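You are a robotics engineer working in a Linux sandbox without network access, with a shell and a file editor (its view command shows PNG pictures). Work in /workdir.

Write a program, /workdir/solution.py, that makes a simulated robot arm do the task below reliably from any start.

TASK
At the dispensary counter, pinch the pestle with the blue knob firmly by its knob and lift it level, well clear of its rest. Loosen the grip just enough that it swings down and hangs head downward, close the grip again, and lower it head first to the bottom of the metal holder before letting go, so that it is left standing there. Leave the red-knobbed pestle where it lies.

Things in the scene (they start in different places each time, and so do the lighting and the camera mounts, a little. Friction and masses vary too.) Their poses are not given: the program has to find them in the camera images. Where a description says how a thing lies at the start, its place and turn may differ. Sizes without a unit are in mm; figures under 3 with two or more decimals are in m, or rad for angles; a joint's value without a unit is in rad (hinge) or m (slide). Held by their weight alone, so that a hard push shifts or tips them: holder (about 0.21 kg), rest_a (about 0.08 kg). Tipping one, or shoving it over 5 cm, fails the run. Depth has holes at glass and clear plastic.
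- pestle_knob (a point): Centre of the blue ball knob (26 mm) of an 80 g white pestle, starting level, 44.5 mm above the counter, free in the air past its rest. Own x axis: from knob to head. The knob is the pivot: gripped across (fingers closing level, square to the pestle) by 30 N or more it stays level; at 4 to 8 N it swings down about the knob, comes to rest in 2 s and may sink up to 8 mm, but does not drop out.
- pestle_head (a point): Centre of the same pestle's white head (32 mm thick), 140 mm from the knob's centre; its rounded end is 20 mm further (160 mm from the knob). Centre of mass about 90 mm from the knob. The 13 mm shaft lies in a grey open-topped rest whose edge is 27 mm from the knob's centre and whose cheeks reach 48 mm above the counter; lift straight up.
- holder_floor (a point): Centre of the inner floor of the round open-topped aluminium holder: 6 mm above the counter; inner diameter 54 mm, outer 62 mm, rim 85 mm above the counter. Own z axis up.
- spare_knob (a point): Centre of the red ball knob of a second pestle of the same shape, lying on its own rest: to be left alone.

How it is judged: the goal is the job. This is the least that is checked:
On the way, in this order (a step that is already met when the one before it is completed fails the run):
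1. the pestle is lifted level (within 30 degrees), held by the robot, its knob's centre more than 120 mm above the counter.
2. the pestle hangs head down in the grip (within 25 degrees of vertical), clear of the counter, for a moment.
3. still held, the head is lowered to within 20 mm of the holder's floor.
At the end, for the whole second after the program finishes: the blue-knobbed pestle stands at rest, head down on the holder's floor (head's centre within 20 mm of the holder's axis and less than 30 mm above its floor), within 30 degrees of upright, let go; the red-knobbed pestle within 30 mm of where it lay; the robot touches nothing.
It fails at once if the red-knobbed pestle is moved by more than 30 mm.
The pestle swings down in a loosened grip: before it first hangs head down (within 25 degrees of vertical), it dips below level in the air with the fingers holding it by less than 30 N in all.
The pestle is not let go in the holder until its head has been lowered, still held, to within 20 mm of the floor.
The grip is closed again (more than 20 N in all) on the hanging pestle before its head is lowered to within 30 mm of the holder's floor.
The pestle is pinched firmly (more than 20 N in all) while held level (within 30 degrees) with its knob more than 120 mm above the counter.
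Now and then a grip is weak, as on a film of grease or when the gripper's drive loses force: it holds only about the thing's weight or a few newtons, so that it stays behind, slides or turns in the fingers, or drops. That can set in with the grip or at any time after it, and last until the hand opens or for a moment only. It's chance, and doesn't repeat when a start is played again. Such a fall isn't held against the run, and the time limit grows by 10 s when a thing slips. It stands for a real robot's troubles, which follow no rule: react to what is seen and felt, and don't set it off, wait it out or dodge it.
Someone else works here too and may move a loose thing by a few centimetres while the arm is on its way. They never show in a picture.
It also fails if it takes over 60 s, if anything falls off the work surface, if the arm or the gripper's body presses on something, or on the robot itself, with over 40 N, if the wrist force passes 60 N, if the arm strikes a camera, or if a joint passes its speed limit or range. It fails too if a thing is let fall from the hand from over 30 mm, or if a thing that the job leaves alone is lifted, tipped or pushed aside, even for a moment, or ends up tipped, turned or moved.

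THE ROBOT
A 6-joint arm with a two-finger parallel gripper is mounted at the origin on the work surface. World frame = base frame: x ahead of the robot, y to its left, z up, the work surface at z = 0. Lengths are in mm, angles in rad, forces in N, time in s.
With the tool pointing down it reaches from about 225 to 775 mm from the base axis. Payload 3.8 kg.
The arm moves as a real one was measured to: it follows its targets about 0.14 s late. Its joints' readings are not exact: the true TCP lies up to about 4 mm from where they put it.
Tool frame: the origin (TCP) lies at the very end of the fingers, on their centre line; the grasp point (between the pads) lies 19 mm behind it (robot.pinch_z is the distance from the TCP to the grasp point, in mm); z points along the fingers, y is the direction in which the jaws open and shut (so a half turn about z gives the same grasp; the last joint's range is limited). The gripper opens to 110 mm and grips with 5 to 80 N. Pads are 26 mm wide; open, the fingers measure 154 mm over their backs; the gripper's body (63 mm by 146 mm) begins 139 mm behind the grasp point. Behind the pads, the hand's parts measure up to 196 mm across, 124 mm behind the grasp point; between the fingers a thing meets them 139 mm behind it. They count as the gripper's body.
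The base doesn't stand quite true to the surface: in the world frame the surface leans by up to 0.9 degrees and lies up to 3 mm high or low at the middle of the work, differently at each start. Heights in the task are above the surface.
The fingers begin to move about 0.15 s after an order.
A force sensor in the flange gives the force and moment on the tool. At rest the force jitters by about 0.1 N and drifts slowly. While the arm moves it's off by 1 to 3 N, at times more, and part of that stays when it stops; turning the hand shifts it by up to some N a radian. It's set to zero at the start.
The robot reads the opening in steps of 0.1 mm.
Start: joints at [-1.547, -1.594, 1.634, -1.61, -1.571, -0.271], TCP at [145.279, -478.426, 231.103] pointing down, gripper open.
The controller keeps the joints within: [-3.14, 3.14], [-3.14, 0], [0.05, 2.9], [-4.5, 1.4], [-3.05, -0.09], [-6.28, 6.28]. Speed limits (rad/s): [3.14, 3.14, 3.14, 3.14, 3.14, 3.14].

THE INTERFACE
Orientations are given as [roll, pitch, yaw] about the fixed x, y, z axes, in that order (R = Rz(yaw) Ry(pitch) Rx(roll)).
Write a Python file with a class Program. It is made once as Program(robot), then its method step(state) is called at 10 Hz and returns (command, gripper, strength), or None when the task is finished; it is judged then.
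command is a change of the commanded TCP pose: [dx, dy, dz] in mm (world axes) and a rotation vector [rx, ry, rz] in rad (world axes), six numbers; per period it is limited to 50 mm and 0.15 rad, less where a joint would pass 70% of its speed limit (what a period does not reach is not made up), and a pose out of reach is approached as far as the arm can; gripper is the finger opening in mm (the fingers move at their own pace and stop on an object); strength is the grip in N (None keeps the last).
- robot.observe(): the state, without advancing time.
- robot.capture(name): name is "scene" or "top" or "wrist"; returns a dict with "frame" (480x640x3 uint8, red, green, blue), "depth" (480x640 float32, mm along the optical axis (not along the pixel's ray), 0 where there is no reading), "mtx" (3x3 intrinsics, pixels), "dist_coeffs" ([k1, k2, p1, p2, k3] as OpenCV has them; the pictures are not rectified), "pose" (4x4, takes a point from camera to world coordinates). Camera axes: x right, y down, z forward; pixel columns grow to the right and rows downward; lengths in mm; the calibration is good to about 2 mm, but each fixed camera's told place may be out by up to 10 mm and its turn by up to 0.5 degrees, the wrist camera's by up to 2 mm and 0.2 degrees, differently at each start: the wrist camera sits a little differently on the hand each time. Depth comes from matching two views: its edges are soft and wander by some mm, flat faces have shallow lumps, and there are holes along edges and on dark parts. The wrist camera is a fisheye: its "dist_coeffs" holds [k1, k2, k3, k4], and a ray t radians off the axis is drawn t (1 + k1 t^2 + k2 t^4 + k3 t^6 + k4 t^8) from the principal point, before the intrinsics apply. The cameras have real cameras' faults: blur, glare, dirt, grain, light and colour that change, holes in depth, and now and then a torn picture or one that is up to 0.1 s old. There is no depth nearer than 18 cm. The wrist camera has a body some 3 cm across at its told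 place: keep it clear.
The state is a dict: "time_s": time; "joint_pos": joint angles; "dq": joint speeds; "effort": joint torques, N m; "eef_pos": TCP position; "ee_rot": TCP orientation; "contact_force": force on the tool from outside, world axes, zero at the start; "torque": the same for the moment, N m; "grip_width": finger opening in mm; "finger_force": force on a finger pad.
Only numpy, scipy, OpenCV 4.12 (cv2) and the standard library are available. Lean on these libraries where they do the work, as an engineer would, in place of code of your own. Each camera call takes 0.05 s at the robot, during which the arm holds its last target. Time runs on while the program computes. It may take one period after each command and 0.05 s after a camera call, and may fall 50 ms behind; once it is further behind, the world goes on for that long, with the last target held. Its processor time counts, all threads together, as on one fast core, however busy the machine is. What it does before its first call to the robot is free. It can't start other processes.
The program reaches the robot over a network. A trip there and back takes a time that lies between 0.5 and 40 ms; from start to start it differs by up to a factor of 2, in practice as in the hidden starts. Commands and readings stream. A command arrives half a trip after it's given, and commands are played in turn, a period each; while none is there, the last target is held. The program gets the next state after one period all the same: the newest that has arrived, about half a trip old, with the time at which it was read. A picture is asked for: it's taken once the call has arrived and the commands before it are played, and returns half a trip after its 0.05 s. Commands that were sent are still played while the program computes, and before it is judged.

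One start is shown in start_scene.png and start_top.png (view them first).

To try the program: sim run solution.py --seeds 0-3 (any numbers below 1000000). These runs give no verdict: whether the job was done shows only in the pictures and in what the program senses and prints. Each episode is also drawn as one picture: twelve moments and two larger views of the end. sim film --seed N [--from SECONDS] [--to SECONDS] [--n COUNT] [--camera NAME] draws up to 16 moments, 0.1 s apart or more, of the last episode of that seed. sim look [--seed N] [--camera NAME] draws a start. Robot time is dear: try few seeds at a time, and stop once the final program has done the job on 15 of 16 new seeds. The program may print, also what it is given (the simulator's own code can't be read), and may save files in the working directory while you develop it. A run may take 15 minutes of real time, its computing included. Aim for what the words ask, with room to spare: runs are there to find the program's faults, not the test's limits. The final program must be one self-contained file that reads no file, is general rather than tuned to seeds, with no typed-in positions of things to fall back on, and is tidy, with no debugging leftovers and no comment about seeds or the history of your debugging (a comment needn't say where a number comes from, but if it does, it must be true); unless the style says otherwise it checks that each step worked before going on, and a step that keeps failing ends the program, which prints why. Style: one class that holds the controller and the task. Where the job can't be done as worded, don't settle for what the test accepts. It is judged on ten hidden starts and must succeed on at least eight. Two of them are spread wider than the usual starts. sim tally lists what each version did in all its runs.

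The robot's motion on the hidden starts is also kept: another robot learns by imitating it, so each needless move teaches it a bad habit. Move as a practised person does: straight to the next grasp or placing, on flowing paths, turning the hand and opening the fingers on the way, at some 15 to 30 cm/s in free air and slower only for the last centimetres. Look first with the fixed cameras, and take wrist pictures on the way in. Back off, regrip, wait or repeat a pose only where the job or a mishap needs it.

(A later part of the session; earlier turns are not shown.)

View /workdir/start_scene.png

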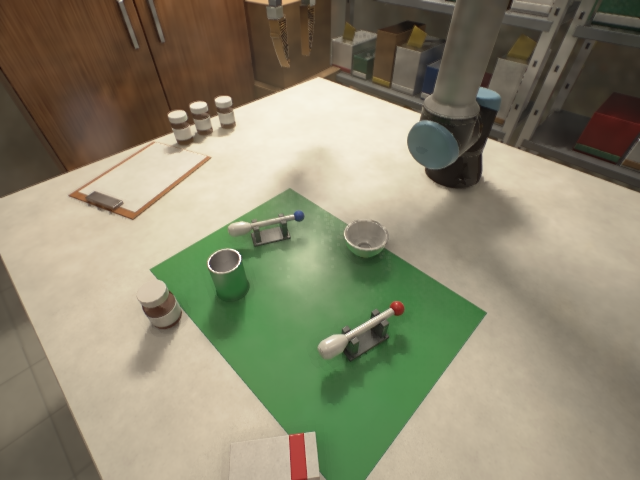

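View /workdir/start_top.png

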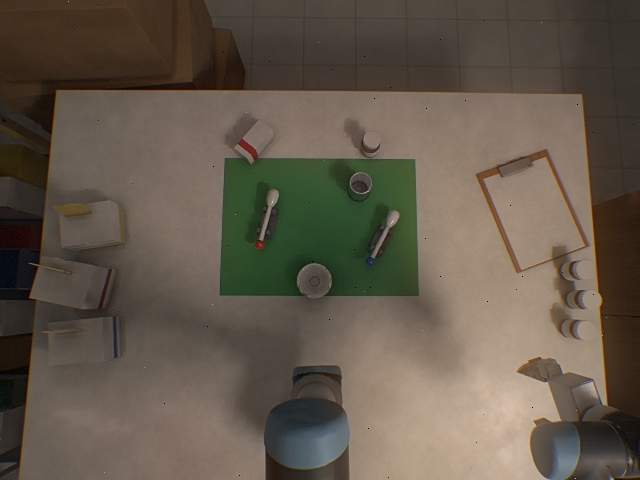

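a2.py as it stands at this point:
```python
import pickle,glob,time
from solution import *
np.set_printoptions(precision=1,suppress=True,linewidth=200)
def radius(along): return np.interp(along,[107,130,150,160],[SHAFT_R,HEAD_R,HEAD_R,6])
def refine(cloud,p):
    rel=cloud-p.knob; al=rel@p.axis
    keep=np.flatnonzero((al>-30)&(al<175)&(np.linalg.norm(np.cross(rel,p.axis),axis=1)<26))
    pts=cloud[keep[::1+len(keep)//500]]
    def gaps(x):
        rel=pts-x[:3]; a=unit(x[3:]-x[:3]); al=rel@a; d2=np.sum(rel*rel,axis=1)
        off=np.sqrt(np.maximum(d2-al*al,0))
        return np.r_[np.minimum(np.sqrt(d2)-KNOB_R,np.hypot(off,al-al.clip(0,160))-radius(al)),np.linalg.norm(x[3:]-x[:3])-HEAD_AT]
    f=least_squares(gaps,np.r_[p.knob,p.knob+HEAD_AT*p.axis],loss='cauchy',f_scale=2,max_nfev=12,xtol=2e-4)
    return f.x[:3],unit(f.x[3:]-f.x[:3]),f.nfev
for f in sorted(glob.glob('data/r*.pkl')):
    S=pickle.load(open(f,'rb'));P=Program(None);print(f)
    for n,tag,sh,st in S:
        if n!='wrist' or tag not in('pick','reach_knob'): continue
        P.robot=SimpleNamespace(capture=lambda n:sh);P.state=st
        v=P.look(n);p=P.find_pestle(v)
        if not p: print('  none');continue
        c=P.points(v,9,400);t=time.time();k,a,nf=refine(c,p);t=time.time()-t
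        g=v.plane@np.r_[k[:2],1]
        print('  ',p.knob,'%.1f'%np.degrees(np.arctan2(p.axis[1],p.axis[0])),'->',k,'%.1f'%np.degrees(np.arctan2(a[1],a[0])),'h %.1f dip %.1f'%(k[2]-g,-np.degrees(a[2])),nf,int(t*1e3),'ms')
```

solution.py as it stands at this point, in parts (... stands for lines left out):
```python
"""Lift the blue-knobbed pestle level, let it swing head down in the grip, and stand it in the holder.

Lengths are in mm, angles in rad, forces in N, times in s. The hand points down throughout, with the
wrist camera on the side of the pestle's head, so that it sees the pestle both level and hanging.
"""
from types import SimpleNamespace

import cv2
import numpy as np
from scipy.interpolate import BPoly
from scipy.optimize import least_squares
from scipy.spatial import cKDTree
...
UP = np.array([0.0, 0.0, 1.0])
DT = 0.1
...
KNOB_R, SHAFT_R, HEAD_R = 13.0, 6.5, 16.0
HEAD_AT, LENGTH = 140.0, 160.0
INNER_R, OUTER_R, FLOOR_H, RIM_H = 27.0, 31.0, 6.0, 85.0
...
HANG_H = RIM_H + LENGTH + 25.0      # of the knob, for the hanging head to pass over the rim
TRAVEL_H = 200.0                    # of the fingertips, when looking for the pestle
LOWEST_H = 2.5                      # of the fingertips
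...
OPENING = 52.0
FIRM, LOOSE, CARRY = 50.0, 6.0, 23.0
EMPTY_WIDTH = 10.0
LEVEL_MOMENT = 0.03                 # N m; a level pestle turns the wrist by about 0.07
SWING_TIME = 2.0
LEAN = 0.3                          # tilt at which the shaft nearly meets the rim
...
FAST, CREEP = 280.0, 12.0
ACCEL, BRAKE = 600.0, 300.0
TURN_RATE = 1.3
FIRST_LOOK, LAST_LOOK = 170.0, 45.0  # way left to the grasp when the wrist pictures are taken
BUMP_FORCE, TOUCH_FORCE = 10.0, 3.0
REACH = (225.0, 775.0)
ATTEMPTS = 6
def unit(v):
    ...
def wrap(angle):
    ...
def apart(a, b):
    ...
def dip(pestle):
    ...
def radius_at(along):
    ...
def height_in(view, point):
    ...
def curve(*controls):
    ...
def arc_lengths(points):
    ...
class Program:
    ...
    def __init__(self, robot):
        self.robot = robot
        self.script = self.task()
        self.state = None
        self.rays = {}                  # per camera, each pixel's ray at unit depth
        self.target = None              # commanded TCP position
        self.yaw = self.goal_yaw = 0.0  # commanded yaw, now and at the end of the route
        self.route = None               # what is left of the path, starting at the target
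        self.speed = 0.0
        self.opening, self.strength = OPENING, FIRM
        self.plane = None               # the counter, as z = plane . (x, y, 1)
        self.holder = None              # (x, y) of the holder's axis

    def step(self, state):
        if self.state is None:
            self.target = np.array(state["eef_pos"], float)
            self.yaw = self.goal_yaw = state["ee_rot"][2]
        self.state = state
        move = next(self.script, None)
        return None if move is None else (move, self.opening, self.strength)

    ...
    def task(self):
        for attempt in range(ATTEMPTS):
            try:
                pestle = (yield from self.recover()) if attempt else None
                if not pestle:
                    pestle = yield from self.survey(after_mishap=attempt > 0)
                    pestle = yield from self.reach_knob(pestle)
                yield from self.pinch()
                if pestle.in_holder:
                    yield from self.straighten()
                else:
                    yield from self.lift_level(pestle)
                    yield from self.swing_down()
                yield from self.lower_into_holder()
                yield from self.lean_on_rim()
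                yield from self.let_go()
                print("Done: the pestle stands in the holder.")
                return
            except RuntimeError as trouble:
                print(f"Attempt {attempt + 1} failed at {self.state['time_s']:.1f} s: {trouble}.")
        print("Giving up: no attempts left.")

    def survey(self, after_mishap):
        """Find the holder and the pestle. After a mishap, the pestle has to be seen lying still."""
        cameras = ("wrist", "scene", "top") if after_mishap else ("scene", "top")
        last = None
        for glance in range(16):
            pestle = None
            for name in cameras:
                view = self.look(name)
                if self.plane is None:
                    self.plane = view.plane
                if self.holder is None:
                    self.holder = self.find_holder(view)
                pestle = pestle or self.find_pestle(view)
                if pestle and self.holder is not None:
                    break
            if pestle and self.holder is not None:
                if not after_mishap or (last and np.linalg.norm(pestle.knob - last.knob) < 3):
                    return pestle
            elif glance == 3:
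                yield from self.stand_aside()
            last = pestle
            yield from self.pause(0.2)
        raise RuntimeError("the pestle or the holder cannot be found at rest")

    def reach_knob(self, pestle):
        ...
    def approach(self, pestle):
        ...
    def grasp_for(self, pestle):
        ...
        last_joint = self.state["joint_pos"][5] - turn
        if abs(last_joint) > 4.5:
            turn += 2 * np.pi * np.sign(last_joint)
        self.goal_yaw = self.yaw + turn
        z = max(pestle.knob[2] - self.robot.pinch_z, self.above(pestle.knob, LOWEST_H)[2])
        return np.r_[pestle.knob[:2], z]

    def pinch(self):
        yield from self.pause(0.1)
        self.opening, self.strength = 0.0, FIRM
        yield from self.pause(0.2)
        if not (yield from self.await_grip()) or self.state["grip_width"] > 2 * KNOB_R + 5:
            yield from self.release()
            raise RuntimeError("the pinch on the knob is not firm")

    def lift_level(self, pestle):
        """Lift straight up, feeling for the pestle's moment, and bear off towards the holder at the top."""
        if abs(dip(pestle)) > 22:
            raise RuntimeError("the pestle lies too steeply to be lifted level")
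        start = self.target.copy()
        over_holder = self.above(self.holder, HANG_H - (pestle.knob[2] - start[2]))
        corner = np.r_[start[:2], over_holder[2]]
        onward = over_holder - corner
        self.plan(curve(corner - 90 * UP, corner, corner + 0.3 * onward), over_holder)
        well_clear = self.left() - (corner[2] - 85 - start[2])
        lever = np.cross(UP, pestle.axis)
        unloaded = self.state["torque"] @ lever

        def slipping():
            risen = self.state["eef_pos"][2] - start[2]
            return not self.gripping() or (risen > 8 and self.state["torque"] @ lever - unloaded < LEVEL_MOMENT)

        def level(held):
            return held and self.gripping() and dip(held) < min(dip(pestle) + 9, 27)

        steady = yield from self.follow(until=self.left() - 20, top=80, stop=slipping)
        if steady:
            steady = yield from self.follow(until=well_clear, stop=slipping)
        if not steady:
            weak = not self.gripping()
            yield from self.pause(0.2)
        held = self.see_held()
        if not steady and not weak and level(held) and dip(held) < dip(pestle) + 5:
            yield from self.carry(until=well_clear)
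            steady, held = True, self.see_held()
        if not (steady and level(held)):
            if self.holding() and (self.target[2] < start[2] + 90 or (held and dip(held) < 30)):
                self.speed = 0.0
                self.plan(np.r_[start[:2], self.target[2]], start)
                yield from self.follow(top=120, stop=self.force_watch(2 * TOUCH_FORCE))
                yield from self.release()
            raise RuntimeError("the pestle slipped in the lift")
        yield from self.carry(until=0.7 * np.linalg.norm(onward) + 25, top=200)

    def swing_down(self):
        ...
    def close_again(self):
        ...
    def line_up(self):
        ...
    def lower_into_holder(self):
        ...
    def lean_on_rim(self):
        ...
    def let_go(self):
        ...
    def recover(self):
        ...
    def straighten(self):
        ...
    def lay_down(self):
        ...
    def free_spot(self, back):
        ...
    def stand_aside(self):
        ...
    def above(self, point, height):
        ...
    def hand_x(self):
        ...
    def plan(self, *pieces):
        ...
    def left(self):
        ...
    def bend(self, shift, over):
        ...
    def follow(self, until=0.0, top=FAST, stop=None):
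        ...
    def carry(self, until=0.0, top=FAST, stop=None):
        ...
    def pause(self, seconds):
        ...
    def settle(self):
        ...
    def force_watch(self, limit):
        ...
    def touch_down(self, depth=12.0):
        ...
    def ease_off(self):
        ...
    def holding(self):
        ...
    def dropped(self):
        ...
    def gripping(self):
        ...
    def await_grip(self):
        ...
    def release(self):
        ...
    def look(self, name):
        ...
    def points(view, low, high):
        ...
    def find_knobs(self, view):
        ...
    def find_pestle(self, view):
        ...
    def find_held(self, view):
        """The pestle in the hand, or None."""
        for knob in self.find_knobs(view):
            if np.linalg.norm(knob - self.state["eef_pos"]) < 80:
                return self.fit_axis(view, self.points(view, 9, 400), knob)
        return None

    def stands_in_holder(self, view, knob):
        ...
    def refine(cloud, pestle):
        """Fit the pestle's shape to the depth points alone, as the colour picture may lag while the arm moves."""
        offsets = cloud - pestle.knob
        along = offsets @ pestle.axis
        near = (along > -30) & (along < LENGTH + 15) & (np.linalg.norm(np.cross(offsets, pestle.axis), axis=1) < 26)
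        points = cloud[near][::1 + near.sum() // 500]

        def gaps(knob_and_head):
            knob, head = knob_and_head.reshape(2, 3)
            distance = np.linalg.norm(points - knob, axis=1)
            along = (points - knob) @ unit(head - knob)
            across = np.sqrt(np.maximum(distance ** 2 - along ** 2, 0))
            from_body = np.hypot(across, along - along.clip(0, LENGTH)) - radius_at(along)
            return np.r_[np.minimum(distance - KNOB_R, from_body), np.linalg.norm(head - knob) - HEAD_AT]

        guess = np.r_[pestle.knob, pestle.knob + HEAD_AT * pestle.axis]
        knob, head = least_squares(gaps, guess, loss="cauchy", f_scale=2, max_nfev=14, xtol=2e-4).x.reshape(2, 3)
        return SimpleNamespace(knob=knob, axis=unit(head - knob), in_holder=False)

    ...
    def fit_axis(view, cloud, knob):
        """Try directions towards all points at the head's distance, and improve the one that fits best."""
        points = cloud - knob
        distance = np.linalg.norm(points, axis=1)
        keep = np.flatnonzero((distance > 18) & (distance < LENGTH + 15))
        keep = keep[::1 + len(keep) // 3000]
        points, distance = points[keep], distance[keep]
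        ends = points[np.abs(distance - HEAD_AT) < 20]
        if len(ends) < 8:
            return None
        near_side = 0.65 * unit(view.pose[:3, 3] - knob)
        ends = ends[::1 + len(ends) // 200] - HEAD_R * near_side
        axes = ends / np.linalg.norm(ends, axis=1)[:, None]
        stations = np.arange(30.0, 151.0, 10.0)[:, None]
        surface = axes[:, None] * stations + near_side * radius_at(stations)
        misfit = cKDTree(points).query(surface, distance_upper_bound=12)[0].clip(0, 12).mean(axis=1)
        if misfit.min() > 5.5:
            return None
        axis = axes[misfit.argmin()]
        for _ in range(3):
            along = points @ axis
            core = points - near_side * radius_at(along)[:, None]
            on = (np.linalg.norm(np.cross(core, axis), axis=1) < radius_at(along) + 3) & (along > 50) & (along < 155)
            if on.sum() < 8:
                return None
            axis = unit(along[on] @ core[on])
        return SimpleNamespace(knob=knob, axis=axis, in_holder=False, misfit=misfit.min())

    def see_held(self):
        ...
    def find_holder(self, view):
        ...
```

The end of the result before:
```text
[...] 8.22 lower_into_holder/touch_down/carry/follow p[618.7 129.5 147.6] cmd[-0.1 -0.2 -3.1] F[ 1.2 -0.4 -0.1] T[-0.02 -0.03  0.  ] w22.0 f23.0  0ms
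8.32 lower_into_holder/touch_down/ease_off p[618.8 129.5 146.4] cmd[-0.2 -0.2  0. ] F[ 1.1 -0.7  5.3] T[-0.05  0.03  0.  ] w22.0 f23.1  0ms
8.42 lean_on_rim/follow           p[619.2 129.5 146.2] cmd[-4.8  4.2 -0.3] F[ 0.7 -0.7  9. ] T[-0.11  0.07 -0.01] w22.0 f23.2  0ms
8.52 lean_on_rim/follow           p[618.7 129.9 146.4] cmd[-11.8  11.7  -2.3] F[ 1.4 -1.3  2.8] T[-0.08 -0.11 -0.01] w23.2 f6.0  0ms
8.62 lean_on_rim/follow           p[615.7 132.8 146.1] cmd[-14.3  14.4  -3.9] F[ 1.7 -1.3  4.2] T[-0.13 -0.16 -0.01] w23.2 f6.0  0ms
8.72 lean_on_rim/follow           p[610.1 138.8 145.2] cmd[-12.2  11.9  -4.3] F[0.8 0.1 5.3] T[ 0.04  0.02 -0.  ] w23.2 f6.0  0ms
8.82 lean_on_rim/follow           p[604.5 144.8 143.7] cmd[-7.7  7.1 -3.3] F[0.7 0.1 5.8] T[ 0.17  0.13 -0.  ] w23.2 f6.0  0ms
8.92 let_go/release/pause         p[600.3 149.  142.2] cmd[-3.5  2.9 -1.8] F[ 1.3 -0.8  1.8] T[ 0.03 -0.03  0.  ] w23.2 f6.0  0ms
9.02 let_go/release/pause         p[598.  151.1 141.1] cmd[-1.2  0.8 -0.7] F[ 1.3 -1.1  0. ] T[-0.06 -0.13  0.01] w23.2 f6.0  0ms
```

```bash
cd /workdir; grep lift_level data/r17777276.log | head -14| cut -c1-140;echo; grep lift_level data/r17817754.log | tail -24|head -12| cut -c1-140; echo; awk '$1>6.7&&$1<9.2' data/r17777244.log | cut -c1-130;  awk '$1>2.4&&$1<2.8' data/r17046403.log | cut -c1-100; awk '$1>9.3&&$1<9.7' data/r17454049.log | cut -c1-100
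cat > v4.py <<'E'
import pickle,cv2,numpy as np
S=pickle.load(open('data/r17817754.pkl','rb'))
W=[s for s in S if s[0]=='wrist' and s[1] in('lower_into_holder','recover')][2:6]
t=[np.vstack([sh['frame'][230:340,270:370,::-1],cv2.applyColorMap(np.clip((sh['depth'][230:340,270:370]-180)*1.2,0,255).astype(np.uint8),cv2.COLORMAP_TURBO)]) for _,_,sh,_ in W]
cv2.imwrite('pics/w.png',cv2.resize(np.hstack(t),None,fx=4,fy=4,interpolation=0))
E
python3 v4.py
```

View /workdir/pics/w.png

```text
2.88 lift_level/follow            p[ 368.3 -216.6   24.3] cmd[ 0. -0.  6.] F[ 1.  -0.1  1.1] T[ 0.05  0.01 -0.  ] w20.8 f50.0  2ms
2.98 lift_level/follow            p[ 368.2 -216.5   24.8] cmd[ 0.1 -0.1 13.5] F[ 0.9 -0.4  0.2] T[-0.03 -0.03 -0.  ] w20.8 f50.0  0ms
3.08 lift_level/follow            p[ 368.1 -216.4   28.6] cmd[ 0.1 -0.2 17.7] F[ 1.3 -0.3 -1.6] T[ 0.04  0.06 -0.01] w20.8 f50.0  0ms
3.17 lift_level/pause             p[ 368.2 -216.5   35.3] cmd[ 0.1 -0.1 11. ] F[ 0.5 -0.2 -1.7] T[0.04 0.03 0.01] w20.8 f50.0  0ms
3.27 lift_level/pause             p[ 368.3 -216.6   42.3] cmd[-0.1  0.1  4. ] F[ 1.2 -0.2 -1. ] T[ 0.04  0.04 -0.  ] w20.8 f50.0  0ms
3.38 lift_level/carry/follow      p[ 368.3 -216.6   45.3] cmd[-0.1  0.1  7. ] F[ 1.   0.4 -0.9] T[ 0.05  0.05 -0.  ] w20.8 f50.0  51ms
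3.53 lift_level/carry/follow      p[ 368.1 -216.4   46.6] cmd[ 0.1 -0.1 17.7] F[ 1.2 -0.6 -1.4] T[0.07 0.06 0.01] w20.8 f50.0  0ms
3.63 lift_level/carry/follow      p[ 368.1 -216.4   50.9] cmd[ 0.2 -0.2 31.4] F[ 1.   0.7 -2.3] T[ 0.06  0.05 -0.01] w20.8 f50.0  0ms
3.73 lift_level/carry/follow      p[ 368.1 -216.4   60.6] cmd[ 0.2 -0.2 45.7] F[ 1.1  0.5 -2.1] T[ 0.06  0.05 -0.01] w20.8 f50.0  0ms
3.83 lift_level/carry/follow      p[ 368.2 -216.5   76.1] cmd[ 0.  -0.  58.2] F[ 1.6  0.2 -2.8] T[ 0.07  0.05 -0.01] w20.8 f50.0  0ms
3.93 lift_level/carry/follow      p[ 368.4 -216.7   97.4] cmd[-0.1  0.3 64.9] F[ 1.5 -0.1 -2.2] T[ 0.06  0.06 -0.  ] w20.8 f50.0  0ms
4.03 lift_level/carry/follow      p[ 368.6 -217.   123.2] cmd[ 1.3  2.7 58.9] F[ 1.7 -0.1 -1.1] T[0.05 0.05 0.  ] w20.8 f50.0  46ms
4.20 lift_level/carry/follow      p[ 368.9 -216.7  158.5] cmd[ 5.5  8.1 42.2] F[ 0.1  0.2 -2.7] T[ 0.02  0.11 -0.  ] w20.8 f50.0  0ms
4.30 lift_level/carry/follow      p[ 369.9 -214.8  174.8] cmd[11.7 15.7 41.8] F[ 0.4 -0.6 -3. ] T[-0.03  0.11 -0.  ] w20.8 f50.0  0ms

4.78 lift_level/carry/follow      p[436.2  80.4 154. ] cmd[ 6.  -2.3 58.8] F[-0.   1.1 -1.6] T[-0.02  0.11  0.02] w20.8 f50.0  45ms
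4.94 lift_level/carry/follow      p[438.1  79.8 189. ] cmd[13.2 -4.8 41.3] F[-0.2  1.  -2.1] T[-0.01  0.16  0.02] w20.8 f50.0  0ms
5.04 lift_level/carry/follow      p[441.3  78.6 205.4] cmd[23.6 -8.4 38.5] F[ 0.2  1.  -2.1] T[0.01 0.17 0.02] w20.8 f50.0  0ms
5.14 lift_level/carry/follow      p[448.9  75.9 222.8] cmd[ 33.  -11.8  29.7] F[ 1.   0.7 -1.3] T[0.02 0.21 0.02] w20.8 f50.0  0ms
5.24 lift_level/carry/follow      p[460.6  71.8 237.6] cmd[ 39.8 -14.3  18.6] F[ 0.3  0.  -0.3] T[0.01 0.17 0.02] w20.8 f50.0  0ms
23.34 lift_level/follow            p[399.4 227.9   3.8] cmd[-0.   0.   5.9] F[0.8 0.2 0.8] T[-0.03  0.03  0.03] w17.8 f50.1  0ms
23.44 lift_level/follow            p[399.3 227.8   4.3] cmd[ 0.1  0.  13.4] F[ 0.3  0.8 -0.8] T[-0.   -0.04  0.02] w17.6 f50.0  0ms
23.54 lift_level/follow            p[399.2 227.8   8.1] cmd[ 0.2  0.1 17.6] F[ 1.   0.3 -1.3] T[-0.03  0.05  0.02] w17.6 f50.0  0ms
23.64 lift_level/pause             p[399.3 227.8  14.8] cmd[ 0.1  0.  10.9] F[ 1.2  0.7 -1.9] T[-0.02  0.06  0.02] w17.6 f50.0  0ms
23.74 lift_level/pause             p[399.5 227.9  21.8] cmd[-0.1 -0.   3.9] F[ 1.1  0.1 -0.9] T[-0.    0.05  0.01] w17.6 f50.0  0ms
23.84 lift_level/carry/follow      p[399.5 227.9  24.8] cmd[-0.1 -0.   6.9] F[ 0.6  0.6 -0.9] T[-0.03  0.06  0.01] w17.6 f50.0  38ms
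24.01 lift_level/carry/follow      p[399.2 227.8  26.1] cmd[ 0.2  0.1 17.5] F[ 0.6  0.2 -2.3] T[-0.03  0.07  0.02] w17.6 f50.0  0ms

6.74 swing_down/carry/follow      p[475.7 192.6 257.4] cmd[ 29.1 -31.8   0. ] F[ 1.3 -3.2 -1.1] T[ 0.01 -0.1  -0.08] w23.2 f6.0  5
6.91 swing_down/carry/follow      p[491.2 175.3 257.2] cmd[ 26.  -27.4   0.1] F[ 1.  -1.7 -0.8] T[ 0.11  0.15 -0.08] w23.2 f6.0  0
7.01 swing_down/carry/follow      p[500.8 165.3 257.4] cmd[ 29.  -30.1  -0. ] F[ 3.2 -3.5 -1. ] T[ 0.06  0.   -0.1 ] w23.2 f6.0  1
7.11 swing_down/carry/follow      p[512.4 153.2 257.4] cmd[ 30.  -30.6  -0. ] F[ 2.3 -2.8 -0.7] T[ 0.01 -0.05 -0.09] w23.2 f6.0  0
7.21 swing_down/carry/follow      p[524.7 140.7 257.4] cmd[ 30.2 -30.7  -0. ] F[ 2.3 -2.8 -0.4] T[-0.02  0.01 -0.1 ] w23.2 f6.0  0
7.31 swing_down/carry/follow      p[537.3 128.  257.4] cmd[ 28.2 -28.7  -0. ] F[ 2.5 -3.  -0.7] T[-0.   -0.01 -0.09] w23.2 f6.0  0
7.41 swing_down/carry/follow      p[549.7 115.5 257.4] cmd[ 24.1 -24.8  -0. ] F[ 2.1 -3.5 -0.4] T[-0.04 -0.11 -0.09] w23.2 f6.0  0
7.51 swing_down/carry/follow      p[560.7 104.2 257.3] cmd[ 19.2 -20.    0. ] F[ 2.4 -3.3  0.3] T[-0.07 -0.09 -0.1 ] w23.2 f6.0  0
7.61 swing_down/carry/follow      p[569.8  94.8 257.3] cmd[ 14.1 -15.    0.1] F[ 2.2 -3.7 -0.4] T[-0.07 -0.07 -0.08] w23.2 f6.0  0
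7.71 swing_down/carry/follow      p[576.8  87.4 257.2] cmd[ 9.1 -9.7  0.1] F[ 3.  -2.5 -0.9] T[-0.06 -0.11 -0.09] w23.2 f6.0  0ms
7.81 swing_down/pause             p[581.7  82.2 257.3] cmd[ 4.2 -4.5  0.1] F[ 2.9 -2.3 -0.4] T[-0.07 -0.11 -0.08] w23.2 f6.0  0ms
7.91 swing_down/pause             p[584.6  79.1 257.2] cmd[ 1.4 -1.4  0.1] F[ 2.5 -3.6 -0.5] T[-0.08 -0.08 -0.09] w23.2 f6.0  0ms
8.01 lower_into_holder/close_again/await_grip/pause p[585.6  78.  257.2] cmd[ 0.4 -0.3  0.1] F[ 2.2 -3.  -1. ] T[-0.02 -0.03 -0.1 
8.11 lower_into_holder/carry/follow p[585.8  77.8 257.2] cmd[-2.7 -5.3 -0. ] F[ 2.  -2.9 -0.7] T[-0.01 -0.   -0.11] w22.0 f22.9  7
8.28 lower_into_holder/carry/follow p[585.6  77.2 257.3] cmd[ -8.  -15.5  -0.2] F[ 2.2 -1.9 -0.7] T[ 0.11 -0.09 -0.09] w22.0 f22.9
8.38 lower_into_holder/carry/follow p[583.7  73.4 257.2] cmd[-12.  -23.4  -6.5] F[ 3.1 -1.7 -0.6] T[ 0.17 -0.12 -0.1 ] w22.0 f22.9
8.47 lower_into_holder/carry/follow p[579.6  65.1 256.6] cmd[ -8.2 -15.5 -21.9] F[ 2.7 -2.2 -0. ] T[ 0.08 -0.05 -0.09] w22.0 f22.9
8.57 lower_into_holder/carry/follow p[574.9  55.4 251.8] cmd[ -3.4  -5.7 -33.2] F[ 2.  -3.6  0.8] T[-0.23  0.06 -0.09] w22.0 f22.9
8.68 lower_into_holder/carry/follow p[572.7  51.  240.1] cmd[ -1.2  -1.4 -37.5] F[ 2.7 -3.5  0.8] T[-0.09  0.01 -0.12] w22.0 f22.9
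8.78 lower_into_holder/carry/follow p[572.   49.9 225. ] cmd[ -0.6  -0.2 -37.9] F[ 2.6 -2.8  0.3] T[-0.03 -0.04 -0.11] w22.0 f22.9
8.88 lower_into_holder/carry/follow p[571.8  49.6 209.3] cmd[ -0.4   0.  -34.7] F[ 2.2 -3.4 -0.2] T[ 0.   -0.04 -0.11] w22.0 f22.9
8.97 lower_into_holder/carry/follow p[571.7  49.6 193.8] cmd[ -0.3   0.1 -28.8] F[ 1.6 -3.2 -0.8] T[-0.01 -0.05 -0.11] w22.0 f22.9
9.07 lower_into_holder/carry/follow p[571.6  49.6 180.3] cmd[ -0.1   0.1 -21.9] F[ 2.9 -3.  -0.4] T[ 0.   -0.04 -0.11] w22.0 f22.9
9.18 lower_into_holder/carry/follow p[571.5  49.6 169.6] cmd[ -0.1   0.1 -14.7] F[ 2.  -2.9 -0.8] T[ 0.   -0.04 -0.1 ] w22.0 f22.9
2.47 pick/approach/follow         p[440.7  -6.4 186.3] cmd[ 30.   49.3 -16.7] F[-2.9 -1.3  0.2] T[-0
2.57 pick/approach/follow         p[452.3  11.8 180.7] cmd[ 31.9  53.4 -21.2] F[-3.2 -1.  -0.2] T[-0
2.67 pick/approach/follow         p[465.6  33.2 173. ] cmd[ 31.3  53.  -27. ] F[-1.5  0.3 -2.3] T[-0
2.77 pick/approach/follow         p[479.1  55.3 163.5] cmd[ 28.   47.8 -35. ] F[-1.9 -0.9 -0.3] T[ 0
9.34 reach_knob/approach/follow   p[539.1 -68.2  90.1] cmd[  0.3  -5.6 -44.7] F[-4.8  3.7 -0.1] T[-0
9.44 reach_knob/follow            p[540.5 -72.3  70.9] cmd[ -0.6  -0.9 -37.5] F[-4.9  2.3 -0.8] T[-0
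9.61 reach_knob/follow            p[540.9 -74.1  47.8] cmd[ -0.9   1.2 -26.1] F[-5.3  3.9  0.9] T[-0
```

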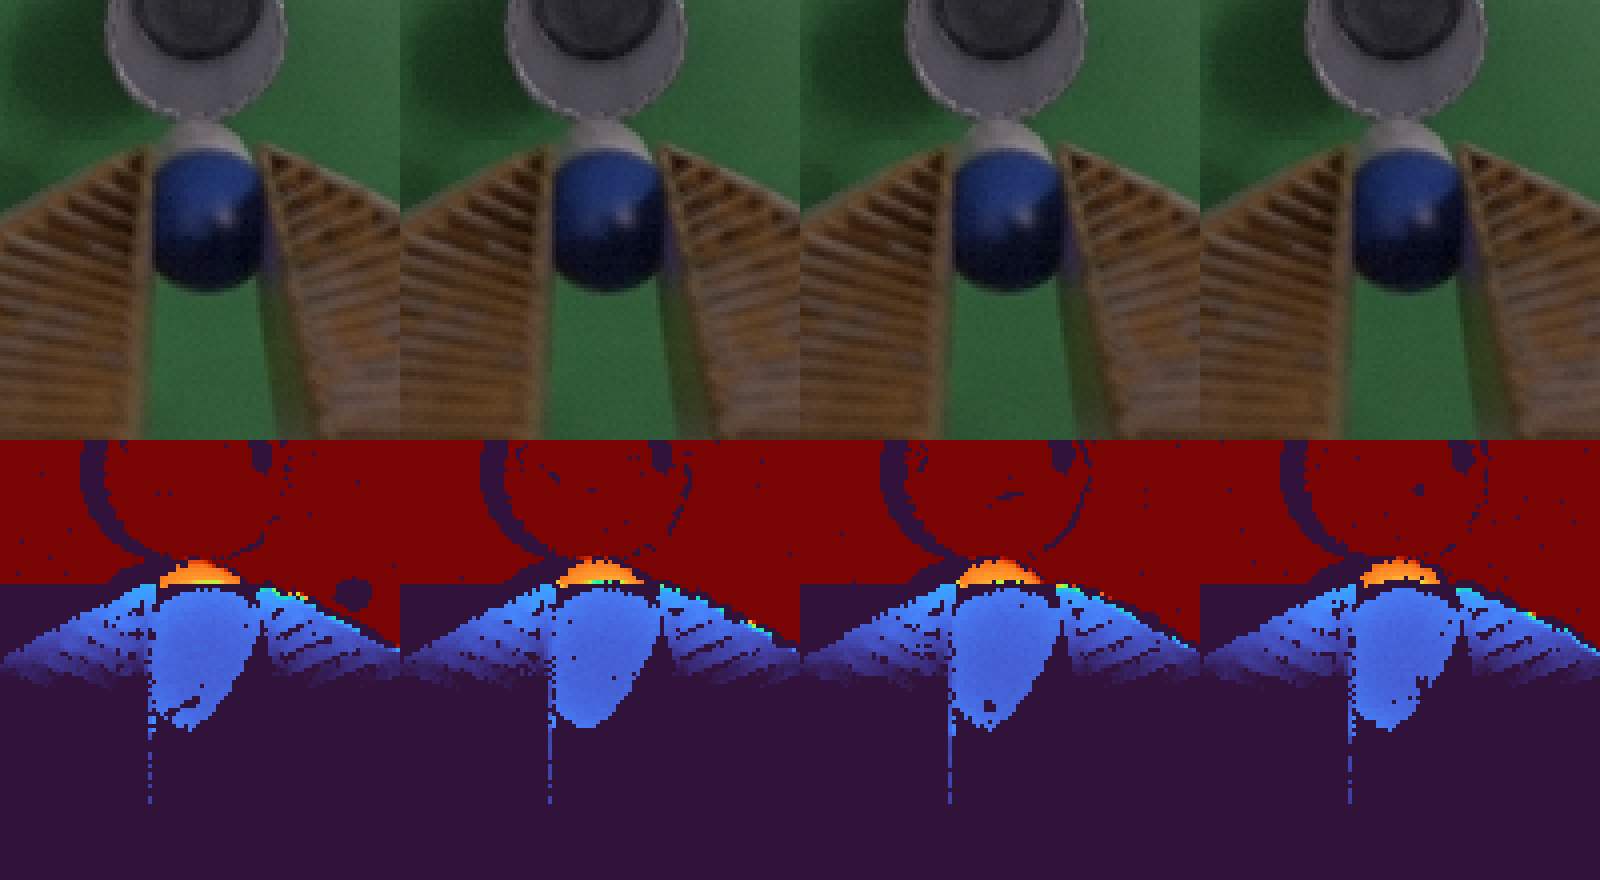

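```bash
cd /workdir; python3 - <<'E'
s=open('solution.py').read()
def rep(a,b):
    global s
    assert s.count(a)==1,a
    s=s.replace(a,b)
rep("from types import","from collections import deque\nfrom types import")
rep("        self.rays = {} ","        self.torques = deque(maxlen=3)  # the latest wrist moments\n        self.rays = {} ")
rep("        self.state = state\n","        self.state = state\n        self.torques.append(np.array(state[\"torque\"]))\n")
rep("                yield from self.pinch()\n","                unloaded = yield from self.pinch()\n")
rep("self.lift_level(pestle)","self.lift_level(pestle, unloaded)")
rep("def lift_level(self, pestle):","def lift_level(self, pestle, unloaded):")
rep("""    def pinch(self):
""","""    def pinch(self):
        \"\"\"Close firmly on the knob. Return the wrist moment from just before the fingers met it.\"\"\"
""")
rep("""        yield from self.pause(0.2)
        if not (yield from self.await_grip()) or""","""        yield from self.pause(0.2)
        unloaded = np.mean(self.torques, axis=0)
        if not (yield from self.await_grip()) or""")
rep("""is not firm")
""","""is not firm")
        return unloaded
""")
rep("""        unloaded = self.state["torque"] @ lever
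""","")
rep("""            return not self.gripping() or (risen > 8 and self.state["torque"] @ lever - unloaded < LEVEL_MOMENT)""",
"""            moment = ((np.array(self.torques)[-2:] - unloaded) @ lever).max()
            return not self.gripping() or (risen > 8 and moment < LEVEL_MOMENT)""")
rep("""        misfit = cKDTree(points).query(surface, distance_upper_bound=12)[0].clip(0, 12).mean(axis=1)
""","""        gaps = cKDTree(points).query(surface, distance_upper_bound=12)[0].clip(0, 12)
        behind_knob = np.linalg.norm(np.cross(surface, to_camera), axis=2) < 1.5 * KNOB_R
        misfit = np.where(behind_knob & (surface @ to_camera < 0), np.minimum(gaps, 4.5), gaps).mean(axis=1)
""")
rep("""        near_side = 0.65 * unit(view.pose[:3, 3] - knob)
""","""        to_camera = unit(view.pose[:3, 3] - knob)
        near_side = 0.65 * to_camera
""")
open('solution.py','w').write(s)
E
cat > a3.py <<'E'
import pickle,glob,time
from solution import *
np.set_printoptions(precision=1,suppress=True,linewidth=200)
for f in sorted(glob.glob('data/r*.pkl')):
    S=pickle.load(open(f,'rb'));P=Program(None)
    for n,tag,sh,st in S:
        if n!='wrist' or tag not in('lower_into_holder','swing_down'): continue
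        P.robot=SimpleNamespace(capture=lambda n:sh);P.state=st
        if tag=='swing_down':continue
        v=P.look(n);p=P.find_held(v)
        if not p: print('  none');continue
        P.yaw=st['ee_rot'][2];x=P.hand_x();y=np.cross(x,UP);B=np.array([x,y,UP])
        c=P.points(v,95,400);q=P.refine(c,p)
        r=(c-p.knob)@B.T;d=np.linalg.norm(r,axis=1);h=r[(d>118)&(d<160)&(abs(r[:,1])<25)&(r[:,2]<-100)]
        e=st['eef_pos']
        print(f[5:14],B@(p.knob+140*p.axis-e),B@(q.knob+140*q.axis-e),'knob',B@(q.knob-p.knob),'edge %.1f'%(np.percentile(h[:,0],2)+15+(B@(p.knob-e))[0]),'y %.1f'%(np.percentile(h[:,1],[3,97]).mean()+(B@(p.knob-e))[1]),len(h),'%.1f'%p.misfit)
E
python3 a3.py
```

```text
r16959183 [  -0.5   -0.8 -122.5] [   6.7   -0.8 -122.8] knob [-1.  -0.7 -0.6] edge 5.5 y -1.2 248 2.2
r17046255 [   2.9    0.8 -122.3] [   9.7    0.1 -122.6] knob [-0.6 -1.3 -0.7] edge 8.9 y 0.9 228 2.0
r17046376 [  -3.7    0.6 -122.4] [   2.8   -0.1 -122.6] knob [ 0.5  0.2 -0.2] edge 1.8 y -0.7 269 1.8
r17046403 [ -10.7    0.1 -122.2] [  -4.4   -0.1 -122.8] knob [ 0.1 -0.6 -0.3] edge -4.9 y -0.1 275 1.7
r17046719 [  -2.1    0.6 -121.7] [   4.9   -0.6 -122.5] knob [-2.   1.4 -0.9] edge 4.2 y -0.0 255 2.0
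r17093947 [  -5.5    0.5 -122.1] [   1.2   -0.  -123. ] knob [-1.9  1.2 -0.8] edge 0.8 y 0.0 264 2.0
r17097149 [ -24.6   -0.3 -119.8] [ -18.9   -1.  -120.9] knob [-0.2  0.5 -0.2] edge -19.2 y -0.3 320 1.4
r17097149 [ -24.4   -0.1 -119.9] [ -18.7   -0.7 -120.9] knob [-0.2  0.6 -0.2] edge -18.9 y -0.1 316 1.4
r17336531 [   4.     0.3 -130.6] [  10.7    0.5 -130.6] knob [-0.6  1.9 -0.4] edge 9.7 y 0.3 208 2.1
r17454049 [   8.1    2.4 -130.8] [  15.2    1.1 -130.3] knob [ 0.1 -1.1 -0.1] edge 14.7 y 2.2 190 2.0
r17549313 [   1.    -1.  -122.7] [   7.7   -0.5 -122.9] knob [-1.1 -0.6 -0.5] edge 7.5 y -0.6 222 1.9
Traceback (most recent call last):
  File "/workdir/a3.py", line 16, in <module>
    print(f[5:14],B@(p.knob+140*p.axis-e),B@(q.knob+140*q.axis-e),'knob',B@(q.knob-p.knob),'edge %.1f'%(np.percentile(h[:,0],2)+15+(B@(p.knob-e))[0]),'y %.1f'%(np.percentile(h[:,1],[3,97]).mean()+(B@(p.knob-e))[1]),len(h),'%.1f'%p.misfit)
                                                                                                        ~~~~~~~~~~~~~^^^^^^^^^^
IndexError: index -1 is out of bounds for axis 0 with size 0
```

```bash
cd /workdir; python3 - <<'E'
s=open('solution.py').read()
def rep(a,b):
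    global s
    assert s.count(a)==1,a
    s=s.replace(a,b)
rep("""                return self.fit_axis(view, self.points(view, 9, 400), knob)
""","""                cloud = self.points(view, 9, 400)
                fit = self.fit_axis(view, cloud, knob)
                return fit and self.refine(cloud, fit)
""")
rep('''"""Fit the pestle's shape to the depth points alone, as the colour picture may lag while the arm moves."""''','''"""Fit the pestle's shape to the depth points. This also takes out any lag of the colour picture."""''')
open('solution.py','w').write(s)
E
cat > a3.py <<'E'
import pickle,glob,time
from solution import *
np.set_printoptions(precision=1,suppress=True,linewidth=200)
for f in sorted(glob.glob('data/r*.pkl')):
    S=pickle.load(open(f,'rb'));P=Program(None)
    for n,tag,sh,st in S:
        if n!='wrist' or tag not in('lower_into_holder','lift_level'): continue
        P.robot=SimpleNamespace(capture=lambda n:sh);P.state=st
        v=P.look(n);t=time.time();p=P.find_held(v);t=time.time()-t
        if not p: print('  none');continue
        if tag=='lift_level': print('        lift dip %.1f %dms'%(dip(p),t*1e3));continue
        P.yaw=st['ee_rot'][2];x=P.hand_x();y=np.cross(x,UP);B=np.array([x,y,UP])
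        c=P.points(v,95,400)
        r=(c-p.knob)@B.T;d=np.linalg.norm(r,axis=1);h=r[(d>118)&(d<160)&(abs(r[:,1])<25)&(r[:,2]<-100)]
        e=st['eef_pos']
        if len(h): print(f[5:14],B@(p.knob+140*p.axis-e),'knob',B@(p.knob-e),'edge %.1f'%(np.percentile(h[:,0],2)+15+(B@(p.knob-e))[0]),'y %.1f'%(np.percentile(h[:,1],[3,97]).mean()+(B@(p.knob-e))[1]),len(h),'%.1f %dms'%(dip(p),t*1e3))
E
python3 a3.py
```

```text
        lift dip 2.8 28ms
r16959183 [   6.7   -0.6 -122.7] knob [-1.5  1.9 17. ] edge 5.5 y -1.2 242 86.5 26ms
        lift dip 1.9 27ms
r17046255 [   9.7    0.1 -122.6] knob [-0.9 -0.  17. ] edge 8.9 y 0.8 219 85.7 26ms
        lift dip 2.1 25ms
r17046376 [   2.8   -0.1 -122.6] knob [ 0.  -0.4 17.3] edge 1.8 y -0.5 258 88.9 29ms
        lift dip 1.3 24ms
r17046403 [  -4.4   -0.2 -122.8] knob [-0.5  0.3 17.2] edge -4.9 y -0.1 272 88.4 24ms
        lift dip 2.4 23ms
r17046719 [   4.9   -0.6 -122.5] knob [-1.5  0.  17.3] edge 4.2 y -0.0 242 87.4 25ms
        lift dip 2.8 30ms
r17093947 [   1.4   -0.2 -123.1] knob [-1.5 -0.6 16.9] edge 0.7 y 0.0 249 88.8 33ms
        lift dip 6.9 26ms
        lift dip 1.3 29ms
r17097149 [ -18.9   -1.  -120.9] knob [-0.6  0.6 17.9] edge -19.2 y -0.3 316 82.5 28ms
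r17097149 [ -18.7   -0.7 -120.9] knob [-0.5  0.4 17.9] edge -18.9 y -0.1 312 82.5 34ms
        lift dip 2.2 28ms
        lift dip 1.2 32ms
r17336531 [  10.7    0.5 -130.6] knob [-0.8  0.4  8.9] edge 9.7 y 0.3 205 85.3 24ms
        lift dip 2.4 29ms
        lift dip 4.9 25ms
        lift dip 2.1 26ms
r17454049 [  15.2    1.4 -130.3] knob [-0.2 -1.1  8.9] edge 14.7 y 2.2 191 83.6 28ms
        lift dip 2.6 24ms
r17549313 [   7.7   -0.2 -123.1] knob [-1.2  1.4 16.6] edge 7.5 y -0.4 211 86.3 25ms
        lift dip 1.0 28ms
r17777027 [   6.1    0.5 -124.9] knob [-0.9  0.1 14.9] edge 5.6 y 0.1 220 87.1 28ms
        lift dip 2.0 30ms
r17777244 [  10.1   -0.7 -121.8] knob [-1.2 -0.8 17.8] edge 9.3 y -0.4 227 85.4 31ms
        lift dip 1.6 27ms
        lift dip 1.9 28ms
r17777276 [  -3.4    0.2 -122.4] knob [-0.7 -0.7 17.6] edge -3.9 y 0.0 280 88.8 26ms
        lift dip 1.9 34ms
r17817754 [   7.3    0.1 -122.2] knob [-1.4 -0.3 17.6] edge 7.3 y -0.3 203 86.4 30ms
r17817754 [  34.4   -1.2 -117.7] knob [-1.6 -0.2 17.6] edge 31.9 y -0.5 39 75.1 34ms
r17817754 [  32.2    0.1 -118.3] knob [-1.4 -0.1 17.6] edge 30.7 y -0.1 67 76.1 30ms
r17817754 [  31.1   -1.  -118.6] knob [-1.6  0.4 17.6] edge 29.6 y -0.6 62 76.5 32ms
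r17817754 [  31.7    0.6 -118.4] knob [-1.5  0.2 17.6] edge 30.1 y -1.3 70 76.3 29ms
r17817754 [  31.6   -1.1 -118.5] knob [-1.7  0.3 17.5] edge 30.0 y -0.6 64 76.2 32ms
r17817754 [  31.2    0.  -118.6] knob [-1.5 -0.1 17.5] edge 29.7 y -1.2 68 76.5 29ms
        lift dip 1.0 29ms
        lift dip 0.9 33ms
r17817754 [   2.    -0.2 -130.8] knob [-1.2 -0.1  9.2] edge 1.8 y -0.1 224 88.7 27ms
```

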